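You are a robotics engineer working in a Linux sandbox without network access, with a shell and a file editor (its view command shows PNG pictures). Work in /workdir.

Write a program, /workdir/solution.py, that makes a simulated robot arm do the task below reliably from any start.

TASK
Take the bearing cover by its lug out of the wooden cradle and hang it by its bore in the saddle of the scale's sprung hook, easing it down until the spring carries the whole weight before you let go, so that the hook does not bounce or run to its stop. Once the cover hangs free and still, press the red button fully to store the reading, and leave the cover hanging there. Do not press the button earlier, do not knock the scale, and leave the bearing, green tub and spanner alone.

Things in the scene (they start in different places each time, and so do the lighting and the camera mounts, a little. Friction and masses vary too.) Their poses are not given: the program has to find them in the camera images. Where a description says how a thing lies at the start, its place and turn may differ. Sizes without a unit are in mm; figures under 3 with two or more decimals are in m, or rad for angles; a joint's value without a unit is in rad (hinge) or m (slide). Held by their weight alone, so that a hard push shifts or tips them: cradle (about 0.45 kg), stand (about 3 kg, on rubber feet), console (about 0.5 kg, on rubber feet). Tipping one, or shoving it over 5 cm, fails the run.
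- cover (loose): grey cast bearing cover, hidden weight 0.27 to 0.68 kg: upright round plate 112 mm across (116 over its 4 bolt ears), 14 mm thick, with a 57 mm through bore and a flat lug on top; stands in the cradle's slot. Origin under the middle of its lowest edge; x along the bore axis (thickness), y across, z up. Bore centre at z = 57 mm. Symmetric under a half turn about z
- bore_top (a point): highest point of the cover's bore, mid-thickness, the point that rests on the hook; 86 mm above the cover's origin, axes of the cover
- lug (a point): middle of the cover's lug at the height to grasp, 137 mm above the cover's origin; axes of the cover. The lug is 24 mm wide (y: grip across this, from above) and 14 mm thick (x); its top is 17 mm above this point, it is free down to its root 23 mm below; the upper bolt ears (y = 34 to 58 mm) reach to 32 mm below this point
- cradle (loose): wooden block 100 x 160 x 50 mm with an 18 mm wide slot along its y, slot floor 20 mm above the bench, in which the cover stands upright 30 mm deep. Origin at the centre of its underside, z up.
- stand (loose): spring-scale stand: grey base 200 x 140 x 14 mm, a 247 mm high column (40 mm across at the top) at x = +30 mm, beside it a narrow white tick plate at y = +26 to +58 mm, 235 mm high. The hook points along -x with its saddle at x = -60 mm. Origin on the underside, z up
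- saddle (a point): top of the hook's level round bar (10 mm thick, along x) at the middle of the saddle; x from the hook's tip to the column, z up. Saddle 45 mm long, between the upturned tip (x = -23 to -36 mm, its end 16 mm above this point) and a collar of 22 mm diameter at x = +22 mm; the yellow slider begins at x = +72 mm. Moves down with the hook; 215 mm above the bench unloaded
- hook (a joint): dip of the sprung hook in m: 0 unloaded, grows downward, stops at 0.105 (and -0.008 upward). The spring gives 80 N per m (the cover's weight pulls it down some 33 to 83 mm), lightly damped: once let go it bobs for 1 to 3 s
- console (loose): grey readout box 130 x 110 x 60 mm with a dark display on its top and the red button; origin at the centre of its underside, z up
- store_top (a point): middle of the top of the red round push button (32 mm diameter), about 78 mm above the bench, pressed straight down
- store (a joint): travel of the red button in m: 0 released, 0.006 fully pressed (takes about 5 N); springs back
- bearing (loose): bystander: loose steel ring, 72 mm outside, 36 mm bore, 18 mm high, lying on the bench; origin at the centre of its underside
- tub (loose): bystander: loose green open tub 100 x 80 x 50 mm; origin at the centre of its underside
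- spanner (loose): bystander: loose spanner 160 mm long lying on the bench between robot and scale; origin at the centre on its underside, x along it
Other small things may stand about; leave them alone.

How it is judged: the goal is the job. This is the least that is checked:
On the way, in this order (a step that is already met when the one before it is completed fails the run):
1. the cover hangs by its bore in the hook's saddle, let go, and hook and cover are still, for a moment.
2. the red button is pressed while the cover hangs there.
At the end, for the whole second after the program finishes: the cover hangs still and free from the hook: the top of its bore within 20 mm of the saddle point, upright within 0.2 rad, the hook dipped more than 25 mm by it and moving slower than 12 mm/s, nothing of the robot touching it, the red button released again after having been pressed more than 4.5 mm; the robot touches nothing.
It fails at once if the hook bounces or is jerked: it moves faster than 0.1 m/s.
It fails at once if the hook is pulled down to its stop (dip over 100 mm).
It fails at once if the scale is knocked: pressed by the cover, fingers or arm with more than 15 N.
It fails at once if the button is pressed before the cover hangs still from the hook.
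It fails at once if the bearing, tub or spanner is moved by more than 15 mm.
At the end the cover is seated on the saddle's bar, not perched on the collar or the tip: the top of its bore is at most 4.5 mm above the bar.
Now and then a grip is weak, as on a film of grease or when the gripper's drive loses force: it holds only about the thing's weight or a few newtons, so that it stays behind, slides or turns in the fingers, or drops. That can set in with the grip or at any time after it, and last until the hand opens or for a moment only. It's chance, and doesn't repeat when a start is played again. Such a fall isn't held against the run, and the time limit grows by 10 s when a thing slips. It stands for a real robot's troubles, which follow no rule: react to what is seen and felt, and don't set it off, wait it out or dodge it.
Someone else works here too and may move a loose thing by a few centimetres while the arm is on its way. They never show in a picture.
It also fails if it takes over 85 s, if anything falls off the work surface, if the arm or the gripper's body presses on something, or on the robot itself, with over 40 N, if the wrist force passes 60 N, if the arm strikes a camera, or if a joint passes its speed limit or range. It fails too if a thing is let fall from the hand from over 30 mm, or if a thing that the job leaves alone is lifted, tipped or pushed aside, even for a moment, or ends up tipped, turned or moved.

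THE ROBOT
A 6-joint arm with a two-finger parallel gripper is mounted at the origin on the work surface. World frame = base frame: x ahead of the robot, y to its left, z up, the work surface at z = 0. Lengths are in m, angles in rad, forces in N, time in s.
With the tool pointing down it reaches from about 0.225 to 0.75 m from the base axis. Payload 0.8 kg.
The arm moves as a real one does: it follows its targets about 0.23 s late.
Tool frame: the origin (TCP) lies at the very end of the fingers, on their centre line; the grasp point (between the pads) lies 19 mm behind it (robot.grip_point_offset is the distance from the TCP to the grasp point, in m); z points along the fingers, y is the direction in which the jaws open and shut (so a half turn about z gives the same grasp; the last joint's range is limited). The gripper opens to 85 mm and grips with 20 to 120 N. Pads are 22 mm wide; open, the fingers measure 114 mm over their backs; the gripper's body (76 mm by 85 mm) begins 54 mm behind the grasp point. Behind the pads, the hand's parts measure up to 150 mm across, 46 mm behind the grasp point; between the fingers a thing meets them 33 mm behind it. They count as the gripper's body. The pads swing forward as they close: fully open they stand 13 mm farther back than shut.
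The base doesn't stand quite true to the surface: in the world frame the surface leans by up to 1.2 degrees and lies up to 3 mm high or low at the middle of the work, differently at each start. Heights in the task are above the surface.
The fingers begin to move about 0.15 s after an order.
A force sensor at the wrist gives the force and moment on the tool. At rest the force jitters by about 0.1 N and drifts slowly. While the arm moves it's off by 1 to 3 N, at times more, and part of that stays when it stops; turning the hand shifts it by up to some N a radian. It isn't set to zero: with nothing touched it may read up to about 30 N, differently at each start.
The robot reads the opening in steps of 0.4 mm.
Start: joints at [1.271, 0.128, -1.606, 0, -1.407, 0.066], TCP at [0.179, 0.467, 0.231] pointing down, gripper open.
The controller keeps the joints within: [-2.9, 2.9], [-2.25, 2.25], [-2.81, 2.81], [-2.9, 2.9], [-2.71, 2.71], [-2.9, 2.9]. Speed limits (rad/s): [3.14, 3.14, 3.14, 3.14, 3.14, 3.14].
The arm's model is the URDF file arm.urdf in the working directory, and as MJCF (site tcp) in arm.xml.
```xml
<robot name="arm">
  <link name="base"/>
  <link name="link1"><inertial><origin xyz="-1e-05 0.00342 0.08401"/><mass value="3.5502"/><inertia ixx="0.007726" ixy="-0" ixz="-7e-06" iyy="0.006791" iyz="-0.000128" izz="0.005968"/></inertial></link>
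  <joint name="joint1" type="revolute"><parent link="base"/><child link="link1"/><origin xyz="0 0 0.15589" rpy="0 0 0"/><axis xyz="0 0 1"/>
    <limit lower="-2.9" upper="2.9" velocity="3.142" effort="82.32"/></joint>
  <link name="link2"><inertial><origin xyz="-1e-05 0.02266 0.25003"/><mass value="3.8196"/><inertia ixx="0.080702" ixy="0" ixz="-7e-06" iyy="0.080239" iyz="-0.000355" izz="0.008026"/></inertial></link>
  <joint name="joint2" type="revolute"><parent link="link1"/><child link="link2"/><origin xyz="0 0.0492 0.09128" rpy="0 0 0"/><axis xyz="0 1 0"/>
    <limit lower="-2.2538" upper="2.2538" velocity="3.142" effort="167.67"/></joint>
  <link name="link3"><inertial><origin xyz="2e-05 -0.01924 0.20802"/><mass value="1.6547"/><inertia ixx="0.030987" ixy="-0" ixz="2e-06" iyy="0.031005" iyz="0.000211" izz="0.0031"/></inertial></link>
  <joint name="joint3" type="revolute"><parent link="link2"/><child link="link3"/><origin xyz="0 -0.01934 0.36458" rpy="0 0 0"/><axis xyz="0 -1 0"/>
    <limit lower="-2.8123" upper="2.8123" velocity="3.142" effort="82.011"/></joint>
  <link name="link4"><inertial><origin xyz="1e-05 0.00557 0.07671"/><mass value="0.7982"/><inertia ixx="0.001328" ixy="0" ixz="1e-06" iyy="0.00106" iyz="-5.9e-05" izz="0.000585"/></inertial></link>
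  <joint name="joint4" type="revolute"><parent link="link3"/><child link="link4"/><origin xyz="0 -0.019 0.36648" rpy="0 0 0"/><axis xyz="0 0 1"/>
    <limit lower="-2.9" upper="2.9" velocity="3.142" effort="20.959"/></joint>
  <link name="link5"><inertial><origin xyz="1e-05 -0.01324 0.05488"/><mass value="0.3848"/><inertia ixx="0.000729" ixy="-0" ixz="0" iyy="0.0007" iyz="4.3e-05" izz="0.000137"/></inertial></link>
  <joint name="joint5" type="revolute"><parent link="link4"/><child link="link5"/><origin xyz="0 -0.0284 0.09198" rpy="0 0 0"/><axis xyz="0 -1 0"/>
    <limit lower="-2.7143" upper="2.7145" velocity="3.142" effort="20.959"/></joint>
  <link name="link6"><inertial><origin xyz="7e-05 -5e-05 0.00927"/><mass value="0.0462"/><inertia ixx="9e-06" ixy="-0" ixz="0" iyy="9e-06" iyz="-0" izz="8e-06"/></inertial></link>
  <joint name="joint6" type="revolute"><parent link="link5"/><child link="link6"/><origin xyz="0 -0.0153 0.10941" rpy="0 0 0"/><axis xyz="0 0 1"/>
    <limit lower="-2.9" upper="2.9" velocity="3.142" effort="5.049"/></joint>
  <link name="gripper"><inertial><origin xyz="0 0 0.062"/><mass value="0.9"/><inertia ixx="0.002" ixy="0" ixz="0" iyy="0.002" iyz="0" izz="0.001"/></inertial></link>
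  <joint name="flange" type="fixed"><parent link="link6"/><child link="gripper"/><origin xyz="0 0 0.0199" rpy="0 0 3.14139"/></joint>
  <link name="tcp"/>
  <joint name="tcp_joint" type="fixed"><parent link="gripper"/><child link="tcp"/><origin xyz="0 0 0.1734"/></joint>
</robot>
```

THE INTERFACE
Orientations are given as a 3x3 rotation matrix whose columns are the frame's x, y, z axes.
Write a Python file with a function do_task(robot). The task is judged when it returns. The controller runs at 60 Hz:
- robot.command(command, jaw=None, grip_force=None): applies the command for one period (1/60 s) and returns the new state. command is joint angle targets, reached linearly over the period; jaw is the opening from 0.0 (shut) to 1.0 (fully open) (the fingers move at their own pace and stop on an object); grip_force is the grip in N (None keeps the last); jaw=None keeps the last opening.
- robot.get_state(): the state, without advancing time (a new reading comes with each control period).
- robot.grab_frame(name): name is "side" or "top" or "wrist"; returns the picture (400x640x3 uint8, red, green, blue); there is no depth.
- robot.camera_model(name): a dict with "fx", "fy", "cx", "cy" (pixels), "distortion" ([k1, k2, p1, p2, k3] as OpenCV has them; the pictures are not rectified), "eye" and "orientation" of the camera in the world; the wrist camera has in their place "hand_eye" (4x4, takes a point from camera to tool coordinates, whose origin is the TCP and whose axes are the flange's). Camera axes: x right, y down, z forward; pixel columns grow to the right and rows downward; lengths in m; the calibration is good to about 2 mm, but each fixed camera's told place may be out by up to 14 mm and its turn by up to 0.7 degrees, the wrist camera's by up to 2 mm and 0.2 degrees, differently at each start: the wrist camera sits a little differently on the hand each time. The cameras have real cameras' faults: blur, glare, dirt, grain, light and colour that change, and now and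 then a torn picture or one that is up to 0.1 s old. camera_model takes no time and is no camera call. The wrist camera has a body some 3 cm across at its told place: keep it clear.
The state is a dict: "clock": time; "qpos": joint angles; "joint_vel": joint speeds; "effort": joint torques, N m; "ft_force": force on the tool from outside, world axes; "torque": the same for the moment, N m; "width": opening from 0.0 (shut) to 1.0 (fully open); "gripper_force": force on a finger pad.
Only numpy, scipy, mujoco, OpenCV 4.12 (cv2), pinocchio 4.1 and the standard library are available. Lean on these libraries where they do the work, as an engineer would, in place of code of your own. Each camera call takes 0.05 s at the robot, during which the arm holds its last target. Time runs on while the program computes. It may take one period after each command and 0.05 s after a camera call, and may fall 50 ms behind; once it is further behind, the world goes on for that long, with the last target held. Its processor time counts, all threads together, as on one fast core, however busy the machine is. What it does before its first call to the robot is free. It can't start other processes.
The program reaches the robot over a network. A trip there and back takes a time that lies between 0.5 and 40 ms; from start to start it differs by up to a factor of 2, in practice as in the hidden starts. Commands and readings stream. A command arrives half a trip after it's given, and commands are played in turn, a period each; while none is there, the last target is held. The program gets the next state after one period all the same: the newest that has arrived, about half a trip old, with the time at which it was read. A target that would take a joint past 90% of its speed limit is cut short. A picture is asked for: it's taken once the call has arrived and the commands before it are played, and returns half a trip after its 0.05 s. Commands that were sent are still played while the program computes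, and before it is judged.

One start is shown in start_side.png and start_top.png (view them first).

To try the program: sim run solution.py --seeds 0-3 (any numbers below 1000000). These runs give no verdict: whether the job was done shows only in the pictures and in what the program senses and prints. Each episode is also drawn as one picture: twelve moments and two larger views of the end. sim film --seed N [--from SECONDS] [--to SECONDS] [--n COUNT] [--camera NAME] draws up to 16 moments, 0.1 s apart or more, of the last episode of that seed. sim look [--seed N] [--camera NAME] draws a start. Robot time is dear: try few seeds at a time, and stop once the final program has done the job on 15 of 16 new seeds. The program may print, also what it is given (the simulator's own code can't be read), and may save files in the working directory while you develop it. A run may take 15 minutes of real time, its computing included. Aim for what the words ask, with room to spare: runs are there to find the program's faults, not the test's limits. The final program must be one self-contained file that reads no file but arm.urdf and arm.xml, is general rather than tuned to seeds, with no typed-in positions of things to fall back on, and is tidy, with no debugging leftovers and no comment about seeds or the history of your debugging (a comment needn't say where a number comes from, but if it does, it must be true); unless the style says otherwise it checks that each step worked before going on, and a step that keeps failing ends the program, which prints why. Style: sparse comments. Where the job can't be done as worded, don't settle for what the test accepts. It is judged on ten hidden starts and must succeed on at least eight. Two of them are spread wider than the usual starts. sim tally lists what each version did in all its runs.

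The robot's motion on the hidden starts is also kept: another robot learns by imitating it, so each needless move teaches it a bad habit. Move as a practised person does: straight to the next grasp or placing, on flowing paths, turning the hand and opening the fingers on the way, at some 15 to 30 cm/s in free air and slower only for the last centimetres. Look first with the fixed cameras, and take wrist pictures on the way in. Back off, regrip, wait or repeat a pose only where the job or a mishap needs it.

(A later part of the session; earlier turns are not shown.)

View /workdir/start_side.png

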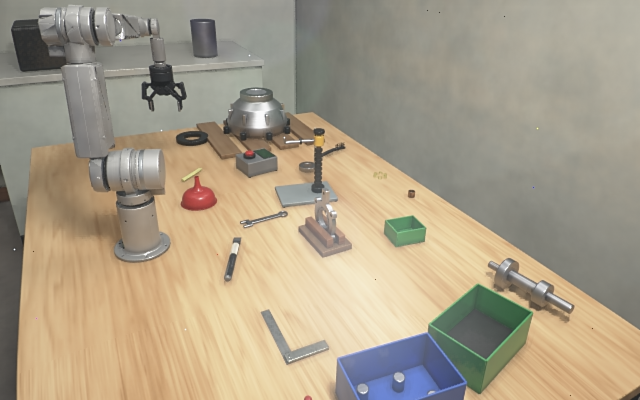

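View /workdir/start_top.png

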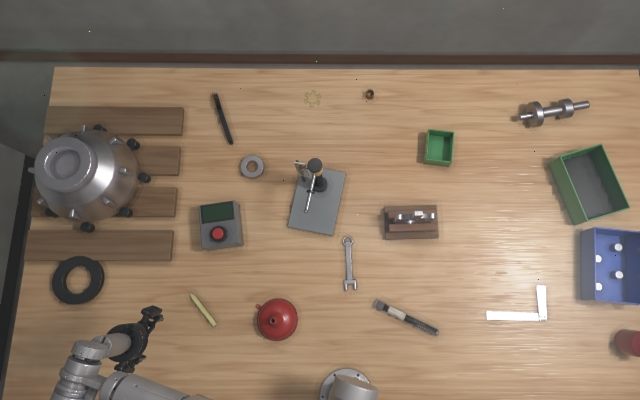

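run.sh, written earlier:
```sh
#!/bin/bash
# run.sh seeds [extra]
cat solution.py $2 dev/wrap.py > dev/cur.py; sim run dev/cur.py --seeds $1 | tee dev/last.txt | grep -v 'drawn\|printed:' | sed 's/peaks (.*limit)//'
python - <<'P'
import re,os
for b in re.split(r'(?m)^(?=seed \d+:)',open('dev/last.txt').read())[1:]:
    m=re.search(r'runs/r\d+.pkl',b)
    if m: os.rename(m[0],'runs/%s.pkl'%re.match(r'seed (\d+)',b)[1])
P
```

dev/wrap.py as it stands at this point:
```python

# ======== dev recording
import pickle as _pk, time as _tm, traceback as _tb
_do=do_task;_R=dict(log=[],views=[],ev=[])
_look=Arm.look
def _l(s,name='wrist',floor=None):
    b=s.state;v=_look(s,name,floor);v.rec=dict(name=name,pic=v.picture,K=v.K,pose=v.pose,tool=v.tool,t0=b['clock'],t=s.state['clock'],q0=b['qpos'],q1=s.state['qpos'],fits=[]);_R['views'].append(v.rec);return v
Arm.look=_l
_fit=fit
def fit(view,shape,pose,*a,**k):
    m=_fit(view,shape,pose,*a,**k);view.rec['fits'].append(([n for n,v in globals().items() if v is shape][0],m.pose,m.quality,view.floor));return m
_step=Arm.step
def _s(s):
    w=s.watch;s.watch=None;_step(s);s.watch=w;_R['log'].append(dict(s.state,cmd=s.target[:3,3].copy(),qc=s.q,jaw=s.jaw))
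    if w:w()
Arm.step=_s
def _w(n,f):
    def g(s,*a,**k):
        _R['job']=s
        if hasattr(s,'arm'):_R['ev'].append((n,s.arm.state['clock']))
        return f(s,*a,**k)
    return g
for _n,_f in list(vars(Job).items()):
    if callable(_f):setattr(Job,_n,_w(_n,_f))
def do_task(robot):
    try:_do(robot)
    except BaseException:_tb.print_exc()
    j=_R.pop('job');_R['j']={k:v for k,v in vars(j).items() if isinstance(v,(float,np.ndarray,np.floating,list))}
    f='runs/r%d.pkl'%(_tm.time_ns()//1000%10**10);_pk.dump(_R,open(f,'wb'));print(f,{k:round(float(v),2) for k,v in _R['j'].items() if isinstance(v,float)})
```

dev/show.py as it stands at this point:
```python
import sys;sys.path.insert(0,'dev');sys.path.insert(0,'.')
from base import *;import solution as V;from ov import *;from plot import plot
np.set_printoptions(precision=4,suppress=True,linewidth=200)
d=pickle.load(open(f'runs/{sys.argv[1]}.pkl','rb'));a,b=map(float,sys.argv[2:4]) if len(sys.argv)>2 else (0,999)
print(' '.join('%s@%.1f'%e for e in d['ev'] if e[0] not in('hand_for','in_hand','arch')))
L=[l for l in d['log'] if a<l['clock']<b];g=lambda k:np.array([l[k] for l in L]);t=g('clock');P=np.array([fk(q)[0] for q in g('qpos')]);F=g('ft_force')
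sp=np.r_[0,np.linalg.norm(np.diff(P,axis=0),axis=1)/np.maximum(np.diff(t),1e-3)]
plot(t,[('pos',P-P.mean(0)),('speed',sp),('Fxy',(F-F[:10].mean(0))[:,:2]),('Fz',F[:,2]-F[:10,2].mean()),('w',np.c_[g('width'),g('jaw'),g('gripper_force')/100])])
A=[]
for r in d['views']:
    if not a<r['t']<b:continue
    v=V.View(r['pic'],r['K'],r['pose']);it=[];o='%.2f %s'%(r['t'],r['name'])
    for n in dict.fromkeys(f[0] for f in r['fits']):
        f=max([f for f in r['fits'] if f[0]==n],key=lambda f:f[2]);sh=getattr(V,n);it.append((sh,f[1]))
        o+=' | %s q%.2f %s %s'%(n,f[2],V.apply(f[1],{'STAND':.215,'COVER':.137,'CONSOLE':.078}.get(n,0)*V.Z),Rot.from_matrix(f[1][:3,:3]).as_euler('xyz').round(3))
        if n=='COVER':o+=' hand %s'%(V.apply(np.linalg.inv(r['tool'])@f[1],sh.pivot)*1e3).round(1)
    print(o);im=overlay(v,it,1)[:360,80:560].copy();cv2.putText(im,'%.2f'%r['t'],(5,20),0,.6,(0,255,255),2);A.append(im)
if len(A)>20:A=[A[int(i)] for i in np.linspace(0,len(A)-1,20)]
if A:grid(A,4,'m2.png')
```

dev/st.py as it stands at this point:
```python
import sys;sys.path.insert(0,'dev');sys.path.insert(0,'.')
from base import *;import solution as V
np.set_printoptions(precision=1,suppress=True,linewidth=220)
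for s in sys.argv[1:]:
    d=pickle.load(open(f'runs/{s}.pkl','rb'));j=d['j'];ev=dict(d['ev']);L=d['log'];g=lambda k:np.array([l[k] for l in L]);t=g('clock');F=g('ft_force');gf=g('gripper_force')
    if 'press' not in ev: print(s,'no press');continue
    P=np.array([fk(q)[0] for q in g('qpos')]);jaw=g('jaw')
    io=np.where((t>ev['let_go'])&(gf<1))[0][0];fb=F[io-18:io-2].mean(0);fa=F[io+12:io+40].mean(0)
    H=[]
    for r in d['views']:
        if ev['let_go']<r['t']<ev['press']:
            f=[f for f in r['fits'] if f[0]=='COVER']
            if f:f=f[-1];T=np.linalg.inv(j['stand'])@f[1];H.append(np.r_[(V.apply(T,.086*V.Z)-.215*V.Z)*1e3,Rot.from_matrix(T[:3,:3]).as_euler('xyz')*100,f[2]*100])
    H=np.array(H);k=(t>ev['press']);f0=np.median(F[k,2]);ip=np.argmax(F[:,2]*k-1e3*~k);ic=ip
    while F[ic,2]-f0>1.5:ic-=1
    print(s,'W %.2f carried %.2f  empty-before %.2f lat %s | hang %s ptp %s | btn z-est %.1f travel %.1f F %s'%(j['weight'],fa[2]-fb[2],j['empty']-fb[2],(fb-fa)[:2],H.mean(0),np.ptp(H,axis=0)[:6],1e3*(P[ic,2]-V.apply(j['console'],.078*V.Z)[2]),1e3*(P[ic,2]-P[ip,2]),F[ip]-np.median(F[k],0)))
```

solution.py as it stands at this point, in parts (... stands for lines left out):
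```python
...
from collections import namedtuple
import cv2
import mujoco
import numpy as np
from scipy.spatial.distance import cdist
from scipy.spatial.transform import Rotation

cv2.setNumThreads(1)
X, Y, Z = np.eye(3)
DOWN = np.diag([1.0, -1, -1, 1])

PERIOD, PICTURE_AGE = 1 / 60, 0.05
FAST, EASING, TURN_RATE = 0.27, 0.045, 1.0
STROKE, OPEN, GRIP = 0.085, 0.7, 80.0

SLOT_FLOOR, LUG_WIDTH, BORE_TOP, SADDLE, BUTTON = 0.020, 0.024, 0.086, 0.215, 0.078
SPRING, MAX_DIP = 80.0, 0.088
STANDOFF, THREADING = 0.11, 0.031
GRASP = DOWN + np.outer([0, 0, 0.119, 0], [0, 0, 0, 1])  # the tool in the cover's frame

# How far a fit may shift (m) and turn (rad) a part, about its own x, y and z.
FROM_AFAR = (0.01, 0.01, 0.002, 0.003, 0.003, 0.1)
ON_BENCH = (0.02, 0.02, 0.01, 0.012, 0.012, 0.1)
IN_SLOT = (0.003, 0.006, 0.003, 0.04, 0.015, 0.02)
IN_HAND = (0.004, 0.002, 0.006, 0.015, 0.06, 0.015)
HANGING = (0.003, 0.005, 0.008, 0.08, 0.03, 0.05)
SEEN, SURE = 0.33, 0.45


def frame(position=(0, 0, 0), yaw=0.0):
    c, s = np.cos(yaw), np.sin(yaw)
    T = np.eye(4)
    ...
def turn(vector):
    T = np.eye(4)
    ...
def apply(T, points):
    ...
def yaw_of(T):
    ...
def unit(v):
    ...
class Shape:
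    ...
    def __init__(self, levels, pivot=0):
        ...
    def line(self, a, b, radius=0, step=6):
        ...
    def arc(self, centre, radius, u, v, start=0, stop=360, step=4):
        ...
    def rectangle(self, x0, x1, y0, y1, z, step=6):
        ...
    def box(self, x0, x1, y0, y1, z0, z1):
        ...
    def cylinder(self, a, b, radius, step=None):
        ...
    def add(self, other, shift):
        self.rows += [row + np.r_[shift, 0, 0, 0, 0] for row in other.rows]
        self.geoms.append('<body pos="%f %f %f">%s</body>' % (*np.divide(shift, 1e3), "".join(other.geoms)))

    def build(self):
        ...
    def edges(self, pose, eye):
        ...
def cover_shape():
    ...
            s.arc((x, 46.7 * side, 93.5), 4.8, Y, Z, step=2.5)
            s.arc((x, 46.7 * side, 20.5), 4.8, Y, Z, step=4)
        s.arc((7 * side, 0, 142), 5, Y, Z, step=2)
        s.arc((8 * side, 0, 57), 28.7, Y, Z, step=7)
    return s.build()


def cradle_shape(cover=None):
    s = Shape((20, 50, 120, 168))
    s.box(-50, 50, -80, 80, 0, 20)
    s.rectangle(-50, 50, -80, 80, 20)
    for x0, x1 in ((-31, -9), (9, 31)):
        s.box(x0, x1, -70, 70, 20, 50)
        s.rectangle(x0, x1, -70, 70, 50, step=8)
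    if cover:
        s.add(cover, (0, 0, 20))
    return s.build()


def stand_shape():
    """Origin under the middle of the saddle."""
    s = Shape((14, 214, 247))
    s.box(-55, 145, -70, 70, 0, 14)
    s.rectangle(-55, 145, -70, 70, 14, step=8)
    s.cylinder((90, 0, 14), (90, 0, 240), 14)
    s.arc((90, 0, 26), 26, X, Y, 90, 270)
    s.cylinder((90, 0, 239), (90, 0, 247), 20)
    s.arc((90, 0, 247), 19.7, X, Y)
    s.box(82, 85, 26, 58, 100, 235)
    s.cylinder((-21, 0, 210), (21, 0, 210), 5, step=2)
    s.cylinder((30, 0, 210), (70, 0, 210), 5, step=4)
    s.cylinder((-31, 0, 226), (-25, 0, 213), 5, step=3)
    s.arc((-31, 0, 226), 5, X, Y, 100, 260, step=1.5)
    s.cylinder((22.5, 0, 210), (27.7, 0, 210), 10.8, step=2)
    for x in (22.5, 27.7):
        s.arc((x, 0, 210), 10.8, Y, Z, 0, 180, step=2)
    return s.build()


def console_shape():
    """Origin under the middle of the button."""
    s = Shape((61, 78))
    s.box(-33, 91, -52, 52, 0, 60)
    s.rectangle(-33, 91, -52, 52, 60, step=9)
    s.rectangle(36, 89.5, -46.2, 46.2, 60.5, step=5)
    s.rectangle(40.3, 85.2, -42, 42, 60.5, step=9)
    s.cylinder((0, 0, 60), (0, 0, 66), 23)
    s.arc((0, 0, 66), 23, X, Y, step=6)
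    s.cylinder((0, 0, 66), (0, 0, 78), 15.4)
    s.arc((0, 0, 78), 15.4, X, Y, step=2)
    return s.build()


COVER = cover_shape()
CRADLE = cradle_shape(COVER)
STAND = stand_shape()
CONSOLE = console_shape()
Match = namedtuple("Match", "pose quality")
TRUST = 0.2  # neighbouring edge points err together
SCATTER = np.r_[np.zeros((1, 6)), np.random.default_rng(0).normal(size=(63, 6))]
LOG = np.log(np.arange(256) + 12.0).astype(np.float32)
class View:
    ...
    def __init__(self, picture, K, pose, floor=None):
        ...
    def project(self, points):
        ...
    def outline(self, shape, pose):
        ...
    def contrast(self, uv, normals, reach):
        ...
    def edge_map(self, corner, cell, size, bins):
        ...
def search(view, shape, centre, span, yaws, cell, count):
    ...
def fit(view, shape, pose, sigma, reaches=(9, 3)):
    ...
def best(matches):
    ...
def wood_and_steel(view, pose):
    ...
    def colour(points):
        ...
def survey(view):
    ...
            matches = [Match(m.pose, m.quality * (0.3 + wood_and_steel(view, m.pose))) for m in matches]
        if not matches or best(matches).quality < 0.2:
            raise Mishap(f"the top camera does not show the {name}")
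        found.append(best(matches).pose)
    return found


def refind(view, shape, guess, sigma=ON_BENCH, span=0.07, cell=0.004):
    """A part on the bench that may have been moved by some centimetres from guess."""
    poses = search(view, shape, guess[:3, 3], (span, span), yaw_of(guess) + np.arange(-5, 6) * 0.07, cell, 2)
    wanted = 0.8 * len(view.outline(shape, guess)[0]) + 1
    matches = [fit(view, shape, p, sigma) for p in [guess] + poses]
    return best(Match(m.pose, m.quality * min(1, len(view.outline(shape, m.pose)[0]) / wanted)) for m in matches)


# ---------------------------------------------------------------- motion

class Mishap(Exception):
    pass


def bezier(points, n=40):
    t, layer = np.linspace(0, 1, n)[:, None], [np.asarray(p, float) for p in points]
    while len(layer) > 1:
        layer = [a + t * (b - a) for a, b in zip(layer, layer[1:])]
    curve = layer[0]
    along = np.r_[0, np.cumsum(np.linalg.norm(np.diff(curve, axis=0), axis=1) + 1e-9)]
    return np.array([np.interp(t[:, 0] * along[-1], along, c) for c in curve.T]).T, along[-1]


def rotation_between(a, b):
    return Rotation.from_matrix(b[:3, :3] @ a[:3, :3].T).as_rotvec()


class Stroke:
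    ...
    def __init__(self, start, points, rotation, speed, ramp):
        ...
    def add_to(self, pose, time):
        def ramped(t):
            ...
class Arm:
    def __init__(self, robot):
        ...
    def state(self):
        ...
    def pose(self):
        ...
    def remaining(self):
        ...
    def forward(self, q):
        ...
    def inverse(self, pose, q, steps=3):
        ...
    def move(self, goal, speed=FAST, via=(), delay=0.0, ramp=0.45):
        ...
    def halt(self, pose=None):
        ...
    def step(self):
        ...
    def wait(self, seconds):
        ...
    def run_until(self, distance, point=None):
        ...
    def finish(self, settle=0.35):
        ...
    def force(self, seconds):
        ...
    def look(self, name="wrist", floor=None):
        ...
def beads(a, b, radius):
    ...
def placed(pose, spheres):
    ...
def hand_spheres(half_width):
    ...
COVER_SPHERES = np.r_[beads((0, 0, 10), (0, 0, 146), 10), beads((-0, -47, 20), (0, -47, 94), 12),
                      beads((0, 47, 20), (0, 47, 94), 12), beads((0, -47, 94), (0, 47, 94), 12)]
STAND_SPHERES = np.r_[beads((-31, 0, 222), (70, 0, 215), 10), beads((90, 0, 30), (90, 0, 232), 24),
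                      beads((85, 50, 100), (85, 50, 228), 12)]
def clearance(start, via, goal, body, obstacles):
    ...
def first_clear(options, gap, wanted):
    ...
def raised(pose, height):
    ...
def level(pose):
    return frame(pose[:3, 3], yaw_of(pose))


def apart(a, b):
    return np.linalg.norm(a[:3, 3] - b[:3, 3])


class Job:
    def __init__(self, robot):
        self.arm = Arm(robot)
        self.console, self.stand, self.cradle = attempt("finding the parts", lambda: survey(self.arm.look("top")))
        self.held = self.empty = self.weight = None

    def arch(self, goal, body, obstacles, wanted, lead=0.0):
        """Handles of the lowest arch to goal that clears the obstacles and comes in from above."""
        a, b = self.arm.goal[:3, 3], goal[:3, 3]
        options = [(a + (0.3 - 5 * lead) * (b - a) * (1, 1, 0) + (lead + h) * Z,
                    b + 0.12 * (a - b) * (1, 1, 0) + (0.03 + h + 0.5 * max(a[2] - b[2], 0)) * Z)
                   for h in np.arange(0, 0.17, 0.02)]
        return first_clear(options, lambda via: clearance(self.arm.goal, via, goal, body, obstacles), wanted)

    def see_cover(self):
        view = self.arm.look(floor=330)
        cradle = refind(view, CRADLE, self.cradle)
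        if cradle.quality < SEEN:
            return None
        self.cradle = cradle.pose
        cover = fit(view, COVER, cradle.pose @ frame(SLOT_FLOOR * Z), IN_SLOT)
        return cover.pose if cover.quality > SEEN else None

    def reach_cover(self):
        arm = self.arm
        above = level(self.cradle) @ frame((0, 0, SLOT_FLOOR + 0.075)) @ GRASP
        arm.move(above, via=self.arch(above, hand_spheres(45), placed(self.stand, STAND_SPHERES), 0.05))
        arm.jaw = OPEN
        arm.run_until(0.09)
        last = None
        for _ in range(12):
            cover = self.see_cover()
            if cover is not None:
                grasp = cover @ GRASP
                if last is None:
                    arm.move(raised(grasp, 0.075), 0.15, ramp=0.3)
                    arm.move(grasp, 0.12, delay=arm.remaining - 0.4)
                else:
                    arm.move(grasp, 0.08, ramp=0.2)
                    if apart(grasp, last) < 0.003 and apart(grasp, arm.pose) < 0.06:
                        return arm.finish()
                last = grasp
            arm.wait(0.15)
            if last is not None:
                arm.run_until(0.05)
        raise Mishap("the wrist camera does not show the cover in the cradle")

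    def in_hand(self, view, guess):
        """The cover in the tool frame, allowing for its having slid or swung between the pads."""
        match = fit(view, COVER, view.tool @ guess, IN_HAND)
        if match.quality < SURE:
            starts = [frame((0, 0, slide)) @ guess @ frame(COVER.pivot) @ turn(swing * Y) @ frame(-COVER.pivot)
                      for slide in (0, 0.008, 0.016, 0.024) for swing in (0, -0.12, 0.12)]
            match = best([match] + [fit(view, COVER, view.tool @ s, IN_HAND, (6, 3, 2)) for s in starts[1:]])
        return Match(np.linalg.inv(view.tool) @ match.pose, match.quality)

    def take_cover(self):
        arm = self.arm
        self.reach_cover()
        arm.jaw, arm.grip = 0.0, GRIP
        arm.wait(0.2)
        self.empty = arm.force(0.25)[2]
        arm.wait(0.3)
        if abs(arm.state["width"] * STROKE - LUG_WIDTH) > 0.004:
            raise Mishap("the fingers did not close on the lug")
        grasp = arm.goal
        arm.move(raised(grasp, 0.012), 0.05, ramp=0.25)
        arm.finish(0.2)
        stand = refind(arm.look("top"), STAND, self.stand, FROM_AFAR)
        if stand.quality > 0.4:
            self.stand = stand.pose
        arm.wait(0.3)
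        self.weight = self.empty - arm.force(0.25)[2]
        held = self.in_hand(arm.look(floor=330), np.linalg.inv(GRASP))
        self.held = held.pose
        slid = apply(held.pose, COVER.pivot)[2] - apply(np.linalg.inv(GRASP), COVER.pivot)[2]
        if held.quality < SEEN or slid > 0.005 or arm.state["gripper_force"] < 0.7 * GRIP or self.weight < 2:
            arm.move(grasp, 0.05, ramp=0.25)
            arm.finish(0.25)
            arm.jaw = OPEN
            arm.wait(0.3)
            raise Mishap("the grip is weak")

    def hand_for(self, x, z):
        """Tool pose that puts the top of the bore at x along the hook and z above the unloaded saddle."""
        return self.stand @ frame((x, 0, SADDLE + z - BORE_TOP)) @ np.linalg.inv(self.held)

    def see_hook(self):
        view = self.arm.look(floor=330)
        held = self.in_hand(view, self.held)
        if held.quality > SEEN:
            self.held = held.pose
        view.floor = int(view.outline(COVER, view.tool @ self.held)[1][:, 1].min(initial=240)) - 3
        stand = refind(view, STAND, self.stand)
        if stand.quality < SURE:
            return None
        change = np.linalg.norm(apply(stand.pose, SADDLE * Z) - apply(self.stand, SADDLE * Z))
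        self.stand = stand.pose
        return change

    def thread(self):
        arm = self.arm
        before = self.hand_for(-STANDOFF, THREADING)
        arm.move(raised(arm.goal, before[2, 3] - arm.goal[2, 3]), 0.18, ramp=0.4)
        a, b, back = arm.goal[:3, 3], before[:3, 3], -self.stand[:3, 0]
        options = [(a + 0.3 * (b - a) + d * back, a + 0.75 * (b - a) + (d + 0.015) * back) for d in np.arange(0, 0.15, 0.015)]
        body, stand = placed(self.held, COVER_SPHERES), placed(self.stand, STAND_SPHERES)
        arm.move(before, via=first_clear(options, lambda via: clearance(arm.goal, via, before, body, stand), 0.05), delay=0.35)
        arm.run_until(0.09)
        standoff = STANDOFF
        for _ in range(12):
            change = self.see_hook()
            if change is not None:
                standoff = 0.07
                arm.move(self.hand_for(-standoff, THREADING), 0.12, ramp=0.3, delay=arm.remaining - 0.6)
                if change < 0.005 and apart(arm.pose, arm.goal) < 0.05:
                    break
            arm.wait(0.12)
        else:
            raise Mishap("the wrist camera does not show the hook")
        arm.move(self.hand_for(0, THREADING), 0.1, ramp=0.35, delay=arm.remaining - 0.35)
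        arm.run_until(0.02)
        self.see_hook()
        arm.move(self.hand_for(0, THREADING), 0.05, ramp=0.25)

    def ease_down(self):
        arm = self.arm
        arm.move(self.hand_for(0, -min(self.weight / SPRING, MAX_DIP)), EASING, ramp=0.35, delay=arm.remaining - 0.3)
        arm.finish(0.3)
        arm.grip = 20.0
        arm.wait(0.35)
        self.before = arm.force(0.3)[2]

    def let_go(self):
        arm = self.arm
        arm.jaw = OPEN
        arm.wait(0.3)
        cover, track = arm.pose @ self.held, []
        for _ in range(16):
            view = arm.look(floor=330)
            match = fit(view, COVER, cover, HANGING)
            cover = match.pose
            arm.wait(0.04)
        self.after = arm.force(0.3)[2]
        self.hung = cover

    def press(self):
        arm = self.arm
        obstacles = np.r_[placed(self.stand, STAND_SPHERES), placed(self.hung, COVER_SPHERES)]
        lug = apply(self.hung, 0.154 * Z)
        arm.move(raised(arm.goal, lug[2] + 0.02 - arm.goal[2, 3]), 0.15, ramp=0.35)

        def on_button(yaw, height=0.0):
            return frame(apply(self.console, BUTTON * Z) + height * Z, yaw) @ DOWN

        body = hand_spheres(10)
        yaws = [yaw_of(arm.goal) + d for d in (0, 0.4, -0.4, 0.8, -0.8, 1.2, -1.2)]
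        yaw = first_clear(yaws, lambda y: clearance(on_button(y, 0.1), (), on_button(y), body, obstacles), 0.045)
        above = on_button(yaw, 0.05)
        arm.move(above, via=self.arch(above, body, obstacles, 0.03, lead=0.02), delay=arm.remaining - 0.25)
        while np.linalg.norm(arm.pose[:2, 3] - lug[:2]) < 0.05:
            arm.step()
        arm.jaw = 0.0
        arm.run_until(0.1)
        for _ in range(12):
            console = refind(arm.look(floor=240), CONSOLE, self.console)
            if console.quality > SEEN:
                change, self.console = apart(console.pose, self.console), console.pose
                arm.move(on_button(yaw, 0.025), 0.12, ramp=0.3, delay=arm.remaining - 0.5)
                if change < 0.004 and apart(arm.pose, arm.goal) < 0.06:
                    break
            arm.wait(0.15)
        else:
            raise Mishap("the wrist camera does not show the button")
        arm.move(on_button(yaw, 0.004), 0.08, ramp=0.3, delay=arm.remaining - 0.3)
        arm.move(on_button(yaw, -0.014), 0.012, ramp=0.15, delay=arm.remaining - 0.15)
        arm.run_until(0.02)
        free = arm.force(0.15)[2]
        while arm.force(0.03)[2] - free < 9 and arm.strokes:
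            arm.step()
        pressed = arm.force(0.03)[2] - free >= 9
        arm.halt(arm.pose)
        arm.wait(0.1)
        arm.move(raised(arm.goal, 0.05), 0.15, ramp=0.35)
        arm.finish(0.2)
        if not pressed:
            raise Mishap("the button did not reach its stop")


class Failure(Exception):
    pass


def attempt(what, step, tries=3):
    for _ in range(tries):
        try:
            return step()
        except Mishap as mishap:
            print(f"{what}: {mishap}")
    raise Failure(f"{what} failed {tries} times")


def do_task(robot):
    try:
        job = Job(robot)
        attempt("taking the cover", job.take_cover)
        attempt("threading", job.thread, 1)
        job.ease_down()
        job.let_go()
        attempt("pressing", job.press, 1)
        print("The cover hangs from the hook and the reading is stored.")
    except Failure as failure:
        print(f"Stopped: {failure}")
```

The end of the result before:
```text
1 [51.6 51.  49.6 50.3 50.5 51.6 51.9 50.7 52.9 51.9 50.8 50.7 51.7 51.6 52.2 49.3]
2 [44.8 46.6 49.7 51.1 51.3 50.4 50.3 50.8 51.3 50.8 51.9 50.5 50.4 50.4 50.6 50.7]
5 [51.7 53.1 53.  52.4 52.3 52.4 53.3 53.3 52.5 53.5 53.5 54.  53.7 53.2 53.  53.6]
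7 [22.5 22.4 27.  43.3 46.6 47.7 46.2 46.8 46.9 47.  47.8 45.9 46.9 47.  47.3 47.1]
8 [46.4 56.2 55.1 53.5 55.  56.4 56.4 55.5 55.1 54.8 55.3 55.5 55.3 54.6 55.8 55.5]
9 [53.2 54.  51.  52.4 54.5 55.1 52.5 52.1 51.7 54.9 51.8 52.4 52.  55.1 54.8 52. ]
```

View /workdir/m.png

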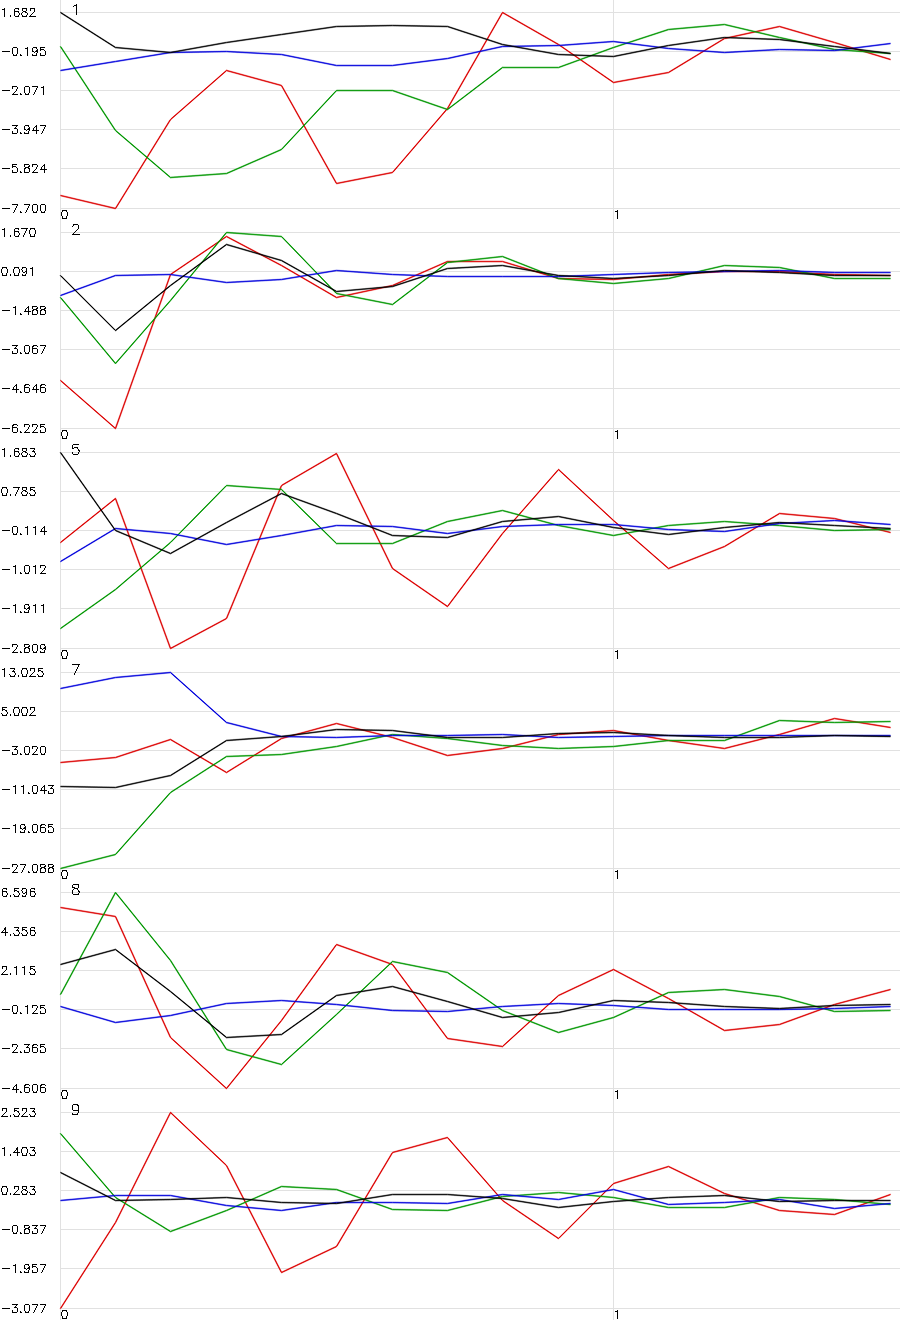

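```bash
cd /workdir; python - <<'E'
s=open('solution.py').read()
a=s.index('def stand_shape');b=s.index('def console_shape')
s=s[:a]+'''def stand_shape(dip=0.0):
    """Origin under the middle of the saddle; the hook is pulled down by dip."""
    bar = 210 - 1e3 * dip
    s = Shape((14, bar + 4, 247))
    s.box(-55, 145, -70, 70, 0, 14)
    s.rectangle(-55, 145, -70, 70, 14, step=8)
    s.cylinder((90, 0, 14), (90, 0, 240), 14)
    s.arc((90, 0, 26), 25, X, Y, 90, 270, step=8)
    s.cylinder((90, 0, 239), (90, 0, 247), 20)
    s.arc((90, 0, 247), 19.7, X, Y)
    s.box(82, 85, 26, 58, 100, 235)
    s.cylinder((-21, 0, bar), (21, 0, bar), 5, step=2)
    s.cylinder((30, 0, bar), (70, 0, bar), 5, step=4)
    s.cylinder((-31, 0, bar + 16), (-25, 0, bar + 3), 5, step=3)
    s.arc((-31, 0, bar + 16), 5, X, Y, 100, 260, step=1.5)
    s.cylinder((22.5, 0, bar), (27.7, 0, bar), 10.8, step=2)
    for x in (22.5, 27.7):
        s.arc((x, 0, bar), 10.8, Y, Z, 0, 180, step=2)
    return s.build()


'''+s[b:]
s=s.replace('''def cradle_shape(cover=None):''','def cradle_shape(cover):').replace('''    if cover:
        s.add(cover, (0, 0, 20))''','''    s.add(cover, (0, 0, 20))''').replace('''self.rows += [row + np.r_[shift, 0, 0, 0, 0] for row in other.rows]''','''self.rows += [row + np.r_[shift, 0, 0, 0, 0] for row in other.rows[::2]]''')
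a=s.index('def refind');b=s.index('# ---------------------------------------------------------------- motion')
s=s[:a]+'''def refind(view, shape, guess, sigma):
    """A part on the bench that may have been moved by some centimetres from guess."""
    guess = frame((*guess[:2, 3], 0), yaw_of(guess))
    poses = search(view, shape, guess[:3, 3], (0.06, 0.06), yaw_of(guess) + np.arange(-4, 5) * 0.07, 0.004, 2)
    wanted = 0.8 * len(view.outline(shape, guess)[0]) + 1
    matches = [fit(view, shape, p, sigma) for p in [guess] + poses]
    return best(Match(m.pose, m.quality * min(1, len(view.outline(shape, m.pose)[0]) / wanted)) for m in matches)


'''+s[b:]
s=s.replace('ON_BENCH = (0.02, 0.02, 0.01, 0.012, 0.012, 0.1)','MID_BENCH = (0.02, 0.02, 0.004, 0.012, 0.012, 0.1)\nON_BENCH = (0.02, 0.02, 0.008, 0.012, 0.012, 0.1)').replace('HANGING = (0.003, 0.005, 0.008, 0.08, 0.03, 0.05)','HANGING = (0.005, 0.006, 0.01, 0.1, 0.06, 0.06)')
s=s.replace('STROKE, OPEN, GRIP = 0.085, 0.7, 80.0','STROKE, OPEN, GRIP, TIGHT = 0.085, 0.8, 60.0, 120.0').replace('GRASP = DOWN + np.outer([0, 0, 0.119, 0], [0, 0, 0, 1])  # the tool in the cover\'s frame','GRASP = DOWN + np.outer([0, 0, 0.119, 0], [0, 0, 0, 1])  # the tool in the cover\'s frame\nHOVER, PRESS = 0.075, 8.0')
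a=s.index('class Job:')
s=s[:a]+'''class Job:
    def __init__(self, robot):
        self.arm = Arm(robot)
        self.console, self.stand, self.cradle = attempt("finding the parts", lambda: survey(self.arm.look("top")))
        self.held = self.hung = self.empty = self.weight = None

    def arch(self, goal, body, obstacles, wanted, lead=0.0):
        """Handles of the lowest arch to goal that clears the obstacles and comes in from above."""
        a, b = self.arm.goal[:3, 3], goal[:3, 3]
        options = [(a + (0.3 - 5 * lead) * (b - a) * (1, 1, 0) + (lead + h) * Z,
                    b + 0.12 * (a - b) * (1, 1, 0) + (0.03 + h + 0.5 * max(a[2] - b[2], 0)) * Z)
                   for h in np.arange(0, 0.17, 0.02)]
        return first_clear(options, lambda via: clearance(self.arm.goal, via, goal, body, obstacles), wanted)

    # Taking the cover

    def see_grasp(self):
        view = self.arm.look(floor=330)
        cradle = refind(view, CRADLE, self.cradle, ON_BENCH)
        cover = best(fit(view, COVER, cradle.pose @ frame((0, y, SLOT_FLOOR)), IN_SLOT) for y in (-0.008, 0, 0.008))
        if cover.quality < SEEN:
            return None
        self.cradle = cradle.pose
        if cover.pose[2, 2] < np.cos(0.06):
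            return cover.pose @ GRASP
        return frame(apply(cover.pose, GRASP[:3, 3]), yaw_of(cover.pose)) @ DOWN

    def reach_lug(self):
        arm = self.arm
        above = raised(level(self.cradle) @ GRASP, SLOT_FLOOR + HOVER)
        if np.linalg.norm(above[:2, 3] - arm.goal[:2, 3]) > 0.02:
            arm.move(above, via=self.arch(above, hand_spheres(45), placed(self.stand, STAND_SPHERES), 0.05))
        arm.jaw = OPEN
        arm.run_until(0.08)
        descending = False
        for _ in range(20):
            grasp = self.see_grasp()
            if grasp is not None:
                shift, low = apart(grasp, arm.goal), arm.target[2, 3] < grasp[2, 3] + 0.055
                if low and shift > 0.015:
                    arm.halt()
                    arm.move(raised(arm.goal, grasp[2, 3] + HOVER - arm.goal[2, 3]), 0.15, ramp=0.25)
                    arm.finish(0)
                    descending = False
                elif not descending and not low:
                    arm.move(raised(grasp, HOVER), 0.15, ramp=0.3)
                    arm.move(grasp, 0.11, delay=arm.remaining - 0.4)
                    descending = True
                elif shift > 0.002:
                    arm.move(grasp, 0.08, ramp=0.25)
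                elif apart(arm.pose, arm.goal) < 0.003:
                    return
            arm.wait(0.2)
        raise Mishap("the wrist camera does not show the cover in the cradle")

    def in_hand(self, view, guess):
        """The cover in the tool frame, allowing for its having slid or swung between the pads."""
        match = fit(view, COVER, view.tool @ guess, IN_HAND)
        if match.quality < 0.38:
            starts = [frame(slide * Z) @ guess @ frame(COVER.pivot) @ turn(swing * Y) @ frame(-COVER.pivot)
                      for slide in (0, 0.012, 0.024) for swing in (0, -0.12, 0.12)]
            match = best([match] + [fit(view, COVER, view.tool @ s, IN_HAND) for s in starts[1:]])
        return Match(np.linalg.inv(view.tool) @ match.pose, match.quality)

    def take_cover(self):
        """Grip the lug and weigh the cover just off the slot's floor, where a slip does no harm."""
        arm = self.arm
        self.reach_lug()
        arm.finish(0.2)
        arm.jaw, arm.grip = 0.0, GRIP
        arm.wait(0.15)
        self.empty = arm.force(0.25)[2]
        arm.wait(0.3)
        grasp = arm.goal
        arm.move(raised(grasp, 0.01), 0.05, ramp=0.25)
        arm.finish(0.15)
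        stand = refind(arm.look("top"), STAND, self.stand, FROM_AFAR)
        if stand.quality > 0.4:
            self.stand = stand.pose
        held = self.in_hand(arm.look(floor=330), np.linalg.inv(GRASP))
        arm.wait(0.3)
        self.held, self.weight = held.pose, self.empty - arm.force(0.25)[2]
        slid = (apply(held.pose, COVER.pivot) - apply(np.linalg.inv(GRASP), COVER.pivot))[2]
        if (abs(arm.state["width"] * STROKE - LUG_WIDTH) > 0.004 or arm.state["gripper_force"] < 0.7 * GRIP
                or held.quality < SEEN or slid > 0.006 or not 2 < self.weight < 7.6):
            arm.move(grasp, 0.05, ramp=0.25)
            arm.finish(0.1)
            arm.jaw = OPEN
            arm.wait(0.4)
            raise Mishap("the grip on the lug is not sound")

    def mind_grip(self):
        arm = self.arm
        if arm.state["width"] * STROKE < LUG_WIDTH - 0.006:
            raise Dropped("the cover slipped out of the fingers")
        if arm.state["gripper_force"] < 0.7 * GRIP:
            arm.grip = TIGHT

    # Hanging it

    def hand_for(self, x, z):
        """Tool pose that puts the top of the bore x along the hook and z above the unloaded saddle."""
        return self.stand @ frame((x, 0, SADDLE + z - BORE_TOP)) @ np.linalg.inv(self.held)

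    def bore(self, cover=None):
        """Top of the bore, measured from the unloaded saddle."""
        cover = self.arm.pose @ self.held if cover is None else cover
        return apply(np.linalg.inv(self.stand) @ cover, BORE_TOP * Z) - SADDLE * Z

    def see_hook(self, shape=STAND):
        """Update the poses of cover and stand; returns how far that shifts the bore from the saddle."""
        view = self.arm.look(floor=330)
        before = self.bore()
        held = self.in_hand(view, self.held)
        if held.quality > SEEN:
            self.held = held.pose
        view.floor = int(view.outline(COVER, view.tool @ self.held)[1][:, 1].min(initial=240)) - 3
        stand = refind(view, shape, self.stand, MID_BENCH)
        if stand.quality < SURE:
            return None
        self.stand = stand.pose
        return np.linalg.norm((self.bore() - before) * (1, 1, 0.5))

    def carry(self):
        arm = self.arm
        before = self.hand_for(-STANDOFF, THREADING)
        arm.move(raised(arm.goal, before[2, 3] - arm.goal[2, 3]), 0.18, ramp=0.4)
        a, b, back = arm.goal[:3, 3], before[:3, 3], -self.stand[:3, 0]
        options = [(a + 0.3 * (b - a) + d * back, a + 0.75 * (b - a) + (d + 0.015) * back)
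                   for d in np.arange(0, 0.15, 0.015)]
        body, stand = placed(self.held, COVER_SPHERES), placed(self.stand, STAND_SPHERES)
        via = first_clear(options, lambda via: clearance(arm.goal, via, before, body, stand), 0.05)
        arm.move(before, via=via, delay=0.35)
        arm.run_until(0.07)
        for _ in range(15):
            change = self.see_hook()
            if change is not None:
                arm.move(self.hand_for(-0.075, THREADING), 0.12, ramp=0.3, delay=arm.remaining - 0.6)
                if change < 0.006 and abs(self.bore()[1]) < 0.025:
                    return
            arm.wait(0.1)
        raise Failure("the wrist camera does not show the hook")

    def thread(self):
        arm = self.arm
        arm.move(self.hand_for(0, THREADING), 0.1, ramp=0.35, delay=arm.remaining - 0.35)
        while self.bore()[0] < -0.025 and arm.strokes:
            arm.wait(0.15)
            change = self.see_hook()
            if change and change > 0.012 and self.bore()[0] < -0.055:
                arm.halt()
                arm.move(self.hand_for(min(self.bore()[0], -0.06), THREADING), 0.12, ramp=0.25)
                arm.move(self.hand_for(0, THREADING), 0.1, ramp=0.35, delay=arm.remaining - 0.15)
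            elif change and apart(self.hand_for(0, THREADING), arm.goal) > 0.003:
                arm.move(self.hand_for(0, THREADING), 0.1, ramp=0.25)

    def ease_down(self):
        arm = self.arm
        dip = min(self.weight / SPRING - BEDDING, MAX_DIP)
        arm.move(self.hand_for(0, -dip), EASING, ramp=0.35, delay=arm.remaining - 0.3)
        while self.bore()[2] > 0.012 and arm.strokes:
            arm.wait(0.2)
            change = self.see_hook()
            if change and change > 0.007:
                arm.halt()
                self.lift_off("the hook is not where it was")
            elif change:
                arm.move(self.hand_for(0, -dip), 0.02, ramp=0.25)
        while arm.strokes:
            arm.step()
            if self.bore()[2] < 0.01 - dip / 2 and arm.force(0.2)[2] > self.empty + 1.2:
                arm.halt(arm.pose)

        arm.wait(0.2)
        loaded = stand_shape(np.clip(-self.bore()[2], 0, MAX_DIP))
        if all(self.see_hook(loaded) is None for _ in range(3)):
            self.lift_off("the loaded hook is not to be seen")
        if (np.abs(self.bore()[:2]) > (0.009, 0.004)).any():
            self.lift_off("the cover is off the middle of the saddle")
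        for _ in range(5):
            arm.wait(0.35)
            dip = -self.bore()[2]
            felt = self.empty - arm.force(0.3)[2]
            expected = self.weight - SPRING * (dip + BEDDING)
            carried = felt + 0.35 * np.clip(expected - felt, -0.6, 0.6)
            print('trim %.2f %.2f'%(felt,expected), self.bore().round(4))
            extra = min(carried / SPRING, MAX_DIP - dip)
            if abs(extra) < 0.003:
                return
            arm.move(frame(-extra * self.stand[:3, 2]) @ arm.goal, 0.03, ramp=0.25)
            arm.finish(0.2)
        self.lift_off("the spring does not take the weight")

    def lift_off(self, reason):
        arm = self.arm
        rise = 0.6 * THREADING - self.bore(arm.goal @ self.held)[2]
        if rise > 0:
            arm.move(frame(rise * self.stand[:3, 2]) @ arm.goal, EASING, ramp=0.3)
        arm.move(self.hand_for(0, THREADING), 0.06, ramp=0.3, delay=arm.remaining - 0.15)
        raise Mishap(reason)

    def watch_cover(self, cover):
        """Wait until the hanging cover is seen to be still."""
        arm, track = self.arm, []
        for _ in range(80):
            view = arm.look(floor=330)
            match = fit(view, COVER, cover, HANGING, (12, 3))
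            if match.quality < SEEN:
                match = best(fit(view, COVER, frame((0, 0, dz)) @ self.stand @ frame((x, 0, 0)) @ frame(
                    (0, 0, SADDLE - BORE_TOP - self.weight / SPRING)), HANGING, (12, 3))
                    for x in (-0.012, 0, 0.012) for dz in (-0.006, 0.006))
            if match.quality > SEEN:
                cover = match.pose
                track.append(view.project(apply(cover, [(0, 0, 0.154), (0, 0.047, 0.093)])))
            if len(track) >= 5 and np.ptp(track[-5:], axis=0).max() < 4:
                return cover
            arm.wait(0.035)
        raise Failure("the cover is not seen hanging still")

    def hang_cover(self):
        arm = self.arm
        attempt("taking the cover", self.take_cover, 4)
        arm.watch = self.mind_grip
        try:
            self.carry()
            self.thread()
            attempt("lowering the cover", self.ease_down)
        finally:
            arm.watch, arm.jaw = None, OPEN
        arm.wait(0.25)
        self.hung = self.watch_cover(arm.pose @ self.held)

    # Storing the reading

    def over_button(self, yaw, height=0.0):
        return frame(apply(self.console, BUTTON * Z) + height * Z, yaw) @ DOWN

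    def see_button(self):
        console = refind(self.arm.look(floor=240), CONSOLE, self.console, ON_BENCH)
        if console.quality < SEEN:
            return None
        change, self.console = apart(console.pose, self.console), console.pose
        return change

    def reach_button(self):
        arm = self.arm
        obstacles = np.r_[placed(self.stand, STAND_SPHERES), placed(self.hung, COVER_SPHERES)]
        lug, body = apply(self.hung, 0.154 * Z), hand_spheres(10)
        arm.move(raised(arm.goal, max(lug[2] + 0.02 - arm.goal[2, 3], 0)), 0.15, ramp=0.35)
        yaw = first_clear([yaw_of(arm.goal) + d for d in (0, 0.4, -0.4, 0.8, -0.8, 1.2, -1.2)],
                          lambda y: clearance(self.over_button(y, 0.1), (), self.over_button(y), body, obstacles), 0.045)
        above = self.over_button(yaw, 0.05)
        arm.move(above, via=self.arch(above, body, obstacles, 0.03, lead=0.02), delay=arm.remaining - 0.35)
        while np.linalg.norm(arm.pose[:2, 3] - lug[:2]) < 0.04 and arm.strokes:
            arm.step()
        arm.jaw, arm.grip = 0.0, GRIP
        arm.run_until(0.09)

    def press_button(self):
        arm, yaw = self.arm, yaw_of(self.arm.goal)
        for _ in range(12):
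            change = self.see_button()
            if change is not None:
                arm.move(self.over_button(yaw, 0.025), 0.12, ramp=0.3, delay=arm.remaining - 0.5)
                if change < 0.004 and apart(arm.pose, arm.goal) < 0.05:
                    break
            arm.wait(0.15)
        else:
            raise Mishap("the wrist camera does not show the button")
        arm.move(self.over_button(yaw, 0.005), 0.08, ramp=0.3, delay=arm.remaining - 0.3)
        arm.move(self.over_button(yaw, -0.0115), 0.012, ramp=0.15, delay=arm.remaining - 0.15)
        idle = 0.0
        while not (stopped := arm.force(0.03)[2] - self.empty > PRESS) and idle < 0.3:
            arm.step()
            idle += PERIOD * (not arm.strokes)
        depth = self.over_button(yaw)[2, 3] - arm.pose[2, 3]
        arm.halt(arm.pose)
        arm.wait(0.1)
        arm.move(raised(arm.goal, 0.05), 0.15, ramp=0.35)
        arm.finish(0.15)
        if not stopped or depth < 0.001 or (self.see_button() or 0) > 0.012:
            raise Mishap("the fingers missed the button's stop")


def attempt(what, step, tries=3):
    for _ in range(tries):
        try:
            return step()
        except Mishap as mishap:
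            print(f"{what}: {mishap}")
    raise Failure(f"{what} failed {tries} times")


def do_task(robot):
    try:
        job = Job(robot)
        job.hang_cover()
        job.reach_button()
        attempt("pressing the button", job.press_button)
        print("The cover hangs from the hook and the reading is stored.")
    except Failure as failure:
        print(f"Stopped: {failure}")
'''
s=s.replace('''class Mishap(Exception):
    pass
''','''class Mishap(Exception):
    """A step went wrong and may be tried again."""


class Dropped(Exception):
    """The cover has left the fingers."""


class Failure(Exception):
    """The job can't go on."""
''').replace('SPRING, MAX_DIP = 80.0, 0.088','SPRING, MAX_DIP, BEDDING = 80.0, 0.088, 0.003')
open('solution.py','w').write(s)
E
python - <<'E'
s=open('/workdir/dev/wrap.py').read()
s=s.replace("[n for n,v in globals().items() if v is shape][0]","([n for n,v in globals().items() if v is shape]+['LOADED'])[0]")
open('/workdir/dev/wrap.py','w').write(s)
s=open('/workdir/dev/show.py').read()
s=s.replace("sh=getattr(V,n);","sh=getattr(V,n) if n!='LOADED' else V.stand_shape(d['j']['weight']/80-.003);").replace("{'STAND':.215,","{'LOADED':.215,'STAND':.215,").replace("'arch')","'arch','bore','mind_grip','over_button','see_hook','see_grasp','see_button')")
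open('/workdir/dev/show.py','w').write(s)
s=open('/workdir/dev/st.py').read()
s=s.replace("'press'","'reach_button'").replace("ev['let_go']","ev['watch_cover']-.4").replace("    d=pickle","    if not os.path.exists(f'runs/{s}.pkl'):continue\n    d=pickle").replace("import sys","import sys,os").replace("H.mean(0)","H[-3:].mean(0)")
open('/workdir/dev/st.py','w').write(s)
E
rm runs/*; dev/run.sh 3-10; python dev/st.py 3 4 5 6 7 8 9 10
```

```text
seed 3: ran (21.96 s, 0.22 s of it while the program computed)
  : {'wrist_N': 12.05, 'joint_speed': 0.28}; upsets: ['stand was moved 25 mm at 9.7 s']
    trim 0.53 -0.11 [-0.0001 -0.0003 -0.0621]
    trim 0.19 -0.44 [-0.0002 -0.0002 -0.0661]
    The cover hangs from the hook and the reading is stored.
    runs/r8662069704.pkl {'empty': 0.18, 'weight': 5.09}
seed 4: ran (19.5 s, 0.22 s of it while the program computed)
  : {'wrist_N': 13.08, 'joint_speed': 0.25}
    trim -0.39 -0.15 [ 0.0004 -0.001  -0.0421]
    trim 0.08 0.13 [ 0.0003 -0.0011 -0.0387]
    The cover hangs from the hook and the reading is stored.
    runs/r8659706180.pkl {'empty': -6.39, 'weight': 3.46}
seed 5: ran (19.55 s, 0.27 s of it while the program computed)
  : {'wrist_N': 14.64, 'joint_speed': 0.3}
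    trim 0.14 0.12 [ 0.0001  0.0007 -0.0327]
    The cover hangs from the hook and the reading is stored.
    runs/r8657718107.pkl {'empty': -4.01, 'weight': 2.98}
seed 6: ran (20.87 s, 0.2 s of it while the program computed)
  : {'wrist_N': 6.13, 'joint_speed': 0.2}
    lowering the cover: the loaded hook is not to be seen
    lowering the cover: the loaded hook is not to be seen
    lowering the cover: the loaded hook is not to be seen
    Stopped: lowering the cover failed 3 times
    runs/r8658093753.pkl {'empty': 2.83, 'weight': 4.73}
seed 7: ran (25.38 s, 0.24 s of it while the program computed)
  : {'wrist_N': 14.94, 'joint_speed': 0.24}
    lowering the cover: the loaded hook is not to be seen
    trim 0.31 -0.09 [-0.0022 -0.0006 -0.0571]
    The cover hangs from the hook and the reading is stored.
    runs/r8700656203.pkl {'empty': 2.22, 'weight': 4.72}
seed 8: ran (19.21 s, 0.23 s of it while the program computed)
  : {'wrist_N': 13.96, 'joint_speed': 0.18}
    trim -0.12 -0.68 [ 0.0007  0.0017 -0.0617]
    trim 0.26 -0.39 [ 0.0006  0.0014 -0.058 ]
    The cover hangs from the hook and the reading is stored.
    runs/r8697362216.pkl {'empty': 14.86, 'weight': 4.49}
seed 9: ran (21.06 s, 0.28 s of it while the program computed)
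  : {'wrist_N': 12.11, 'joint_speed': 0.23}
    trim -0.46 -0.68 [ 0.0005  0.0019 -0.0486]
    trim 0.42 -0.17 [ 0.0002  0.0019 -0.0422]
    The cover hangs from the hook and the reading is stored.
    runs/r8695762877.pkl {'empty': -13.28, 'weight': 3.45}
seed 10: ran (19.68 s, 0.18 s of it while the program computed)
  : {'wrist_N': 15.24, 'joint_speed': 0.3}
    trim -0.24 -0.35 [ 0.0012 -0.0005 -0.0751]
    trim -0.11 -0.11 [ 0.0008 -0.0007 -0.0722]
    The cover hangs from the hook and the reading is stored.
    runs/r8697586304.pkl {'empty': 18.07, 'weight': 5.9}
8 run
3 W 5.09 carried 0.22  empty-before 0.12 lat [ 0.9 -0.7] | hang [ -0.1  -0.5 -69.8  -0.3  -2.6   0.1  52.8] ptp [0.5 0.2 5.5 4.  1.6 0.9] | btn z-est -1.8 travel 6.0 F [-3.3 -1.8 11.6]
4 W 3.46 carried 0.10  empty-before 0.07 lat [0.5 1.4] | hang [  0.6  -0.7 -42.4   2.1  -2.1  -0.1  51.9] ptp [0.1 0.2 4.4 1.7 3.3 0.4] | btn z-est 1.1 travel 5.8 F [-3.2  2.9 12.6]
5 W 2.98 carried 0.07  empty-before 0.12 lat [0.  0.9] | hang [  0.2   0.6 -37.9   4.2  -1.9  -1.9  54. ] ptp [0.3 0.2 4.1 3.5 5.  0.5] | btn z-est 0.1 travel 6.3 F [-3.8 -0.9 14.4]
6 no press
7 W 4.72 carried -0.06  empty-before 0.36 lat [0.3 1.5] | hang [ -2.3  -0.2 -57.1   2.5  -1.4  -0.   47.9] ptp [0.2 0.3 2.4 4.9 0.4 0.6] | btn z-est -0.0 travel 6.1 F [-3.7 -2.6 14.4]
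8 W 4.49 carried -0.00  empty-before 0.20 lat [0.4 1.8] | hang [  0.4   2.  -61.    0.4  -0.8  -1.1  53.9] ptp [0.2 0.1 3.8 2.4 1.3 0.3] | btn z-est -1.0 travel 6.1 F [-4.2  1.1 13.4]
9 W 3.45 carried 0.04  empty-before 0.53 lat [-0.1  0.6] | hang [  0.1   2.2 -44.2   1.3  -0.8  -1.8  51.9] ptp [0.2 0.2 2.2 1.4 1.5 0.2] | btn z-est -1.6 travel 5.7 F [-3.8 -1.8 10.9]
10 W 5.90 carried -0.36  empty-before -0.12 lat [-0.5  1.6] | hang [  1.3  -0.1 -67.7   1.   -2.3  -1.7  54.4] ptp [0.6 0.2 4.8 2.5 2.7 0.7] | btn z-est 0.6 travel 6.3 F [-3.6  3.6 14.4]
```

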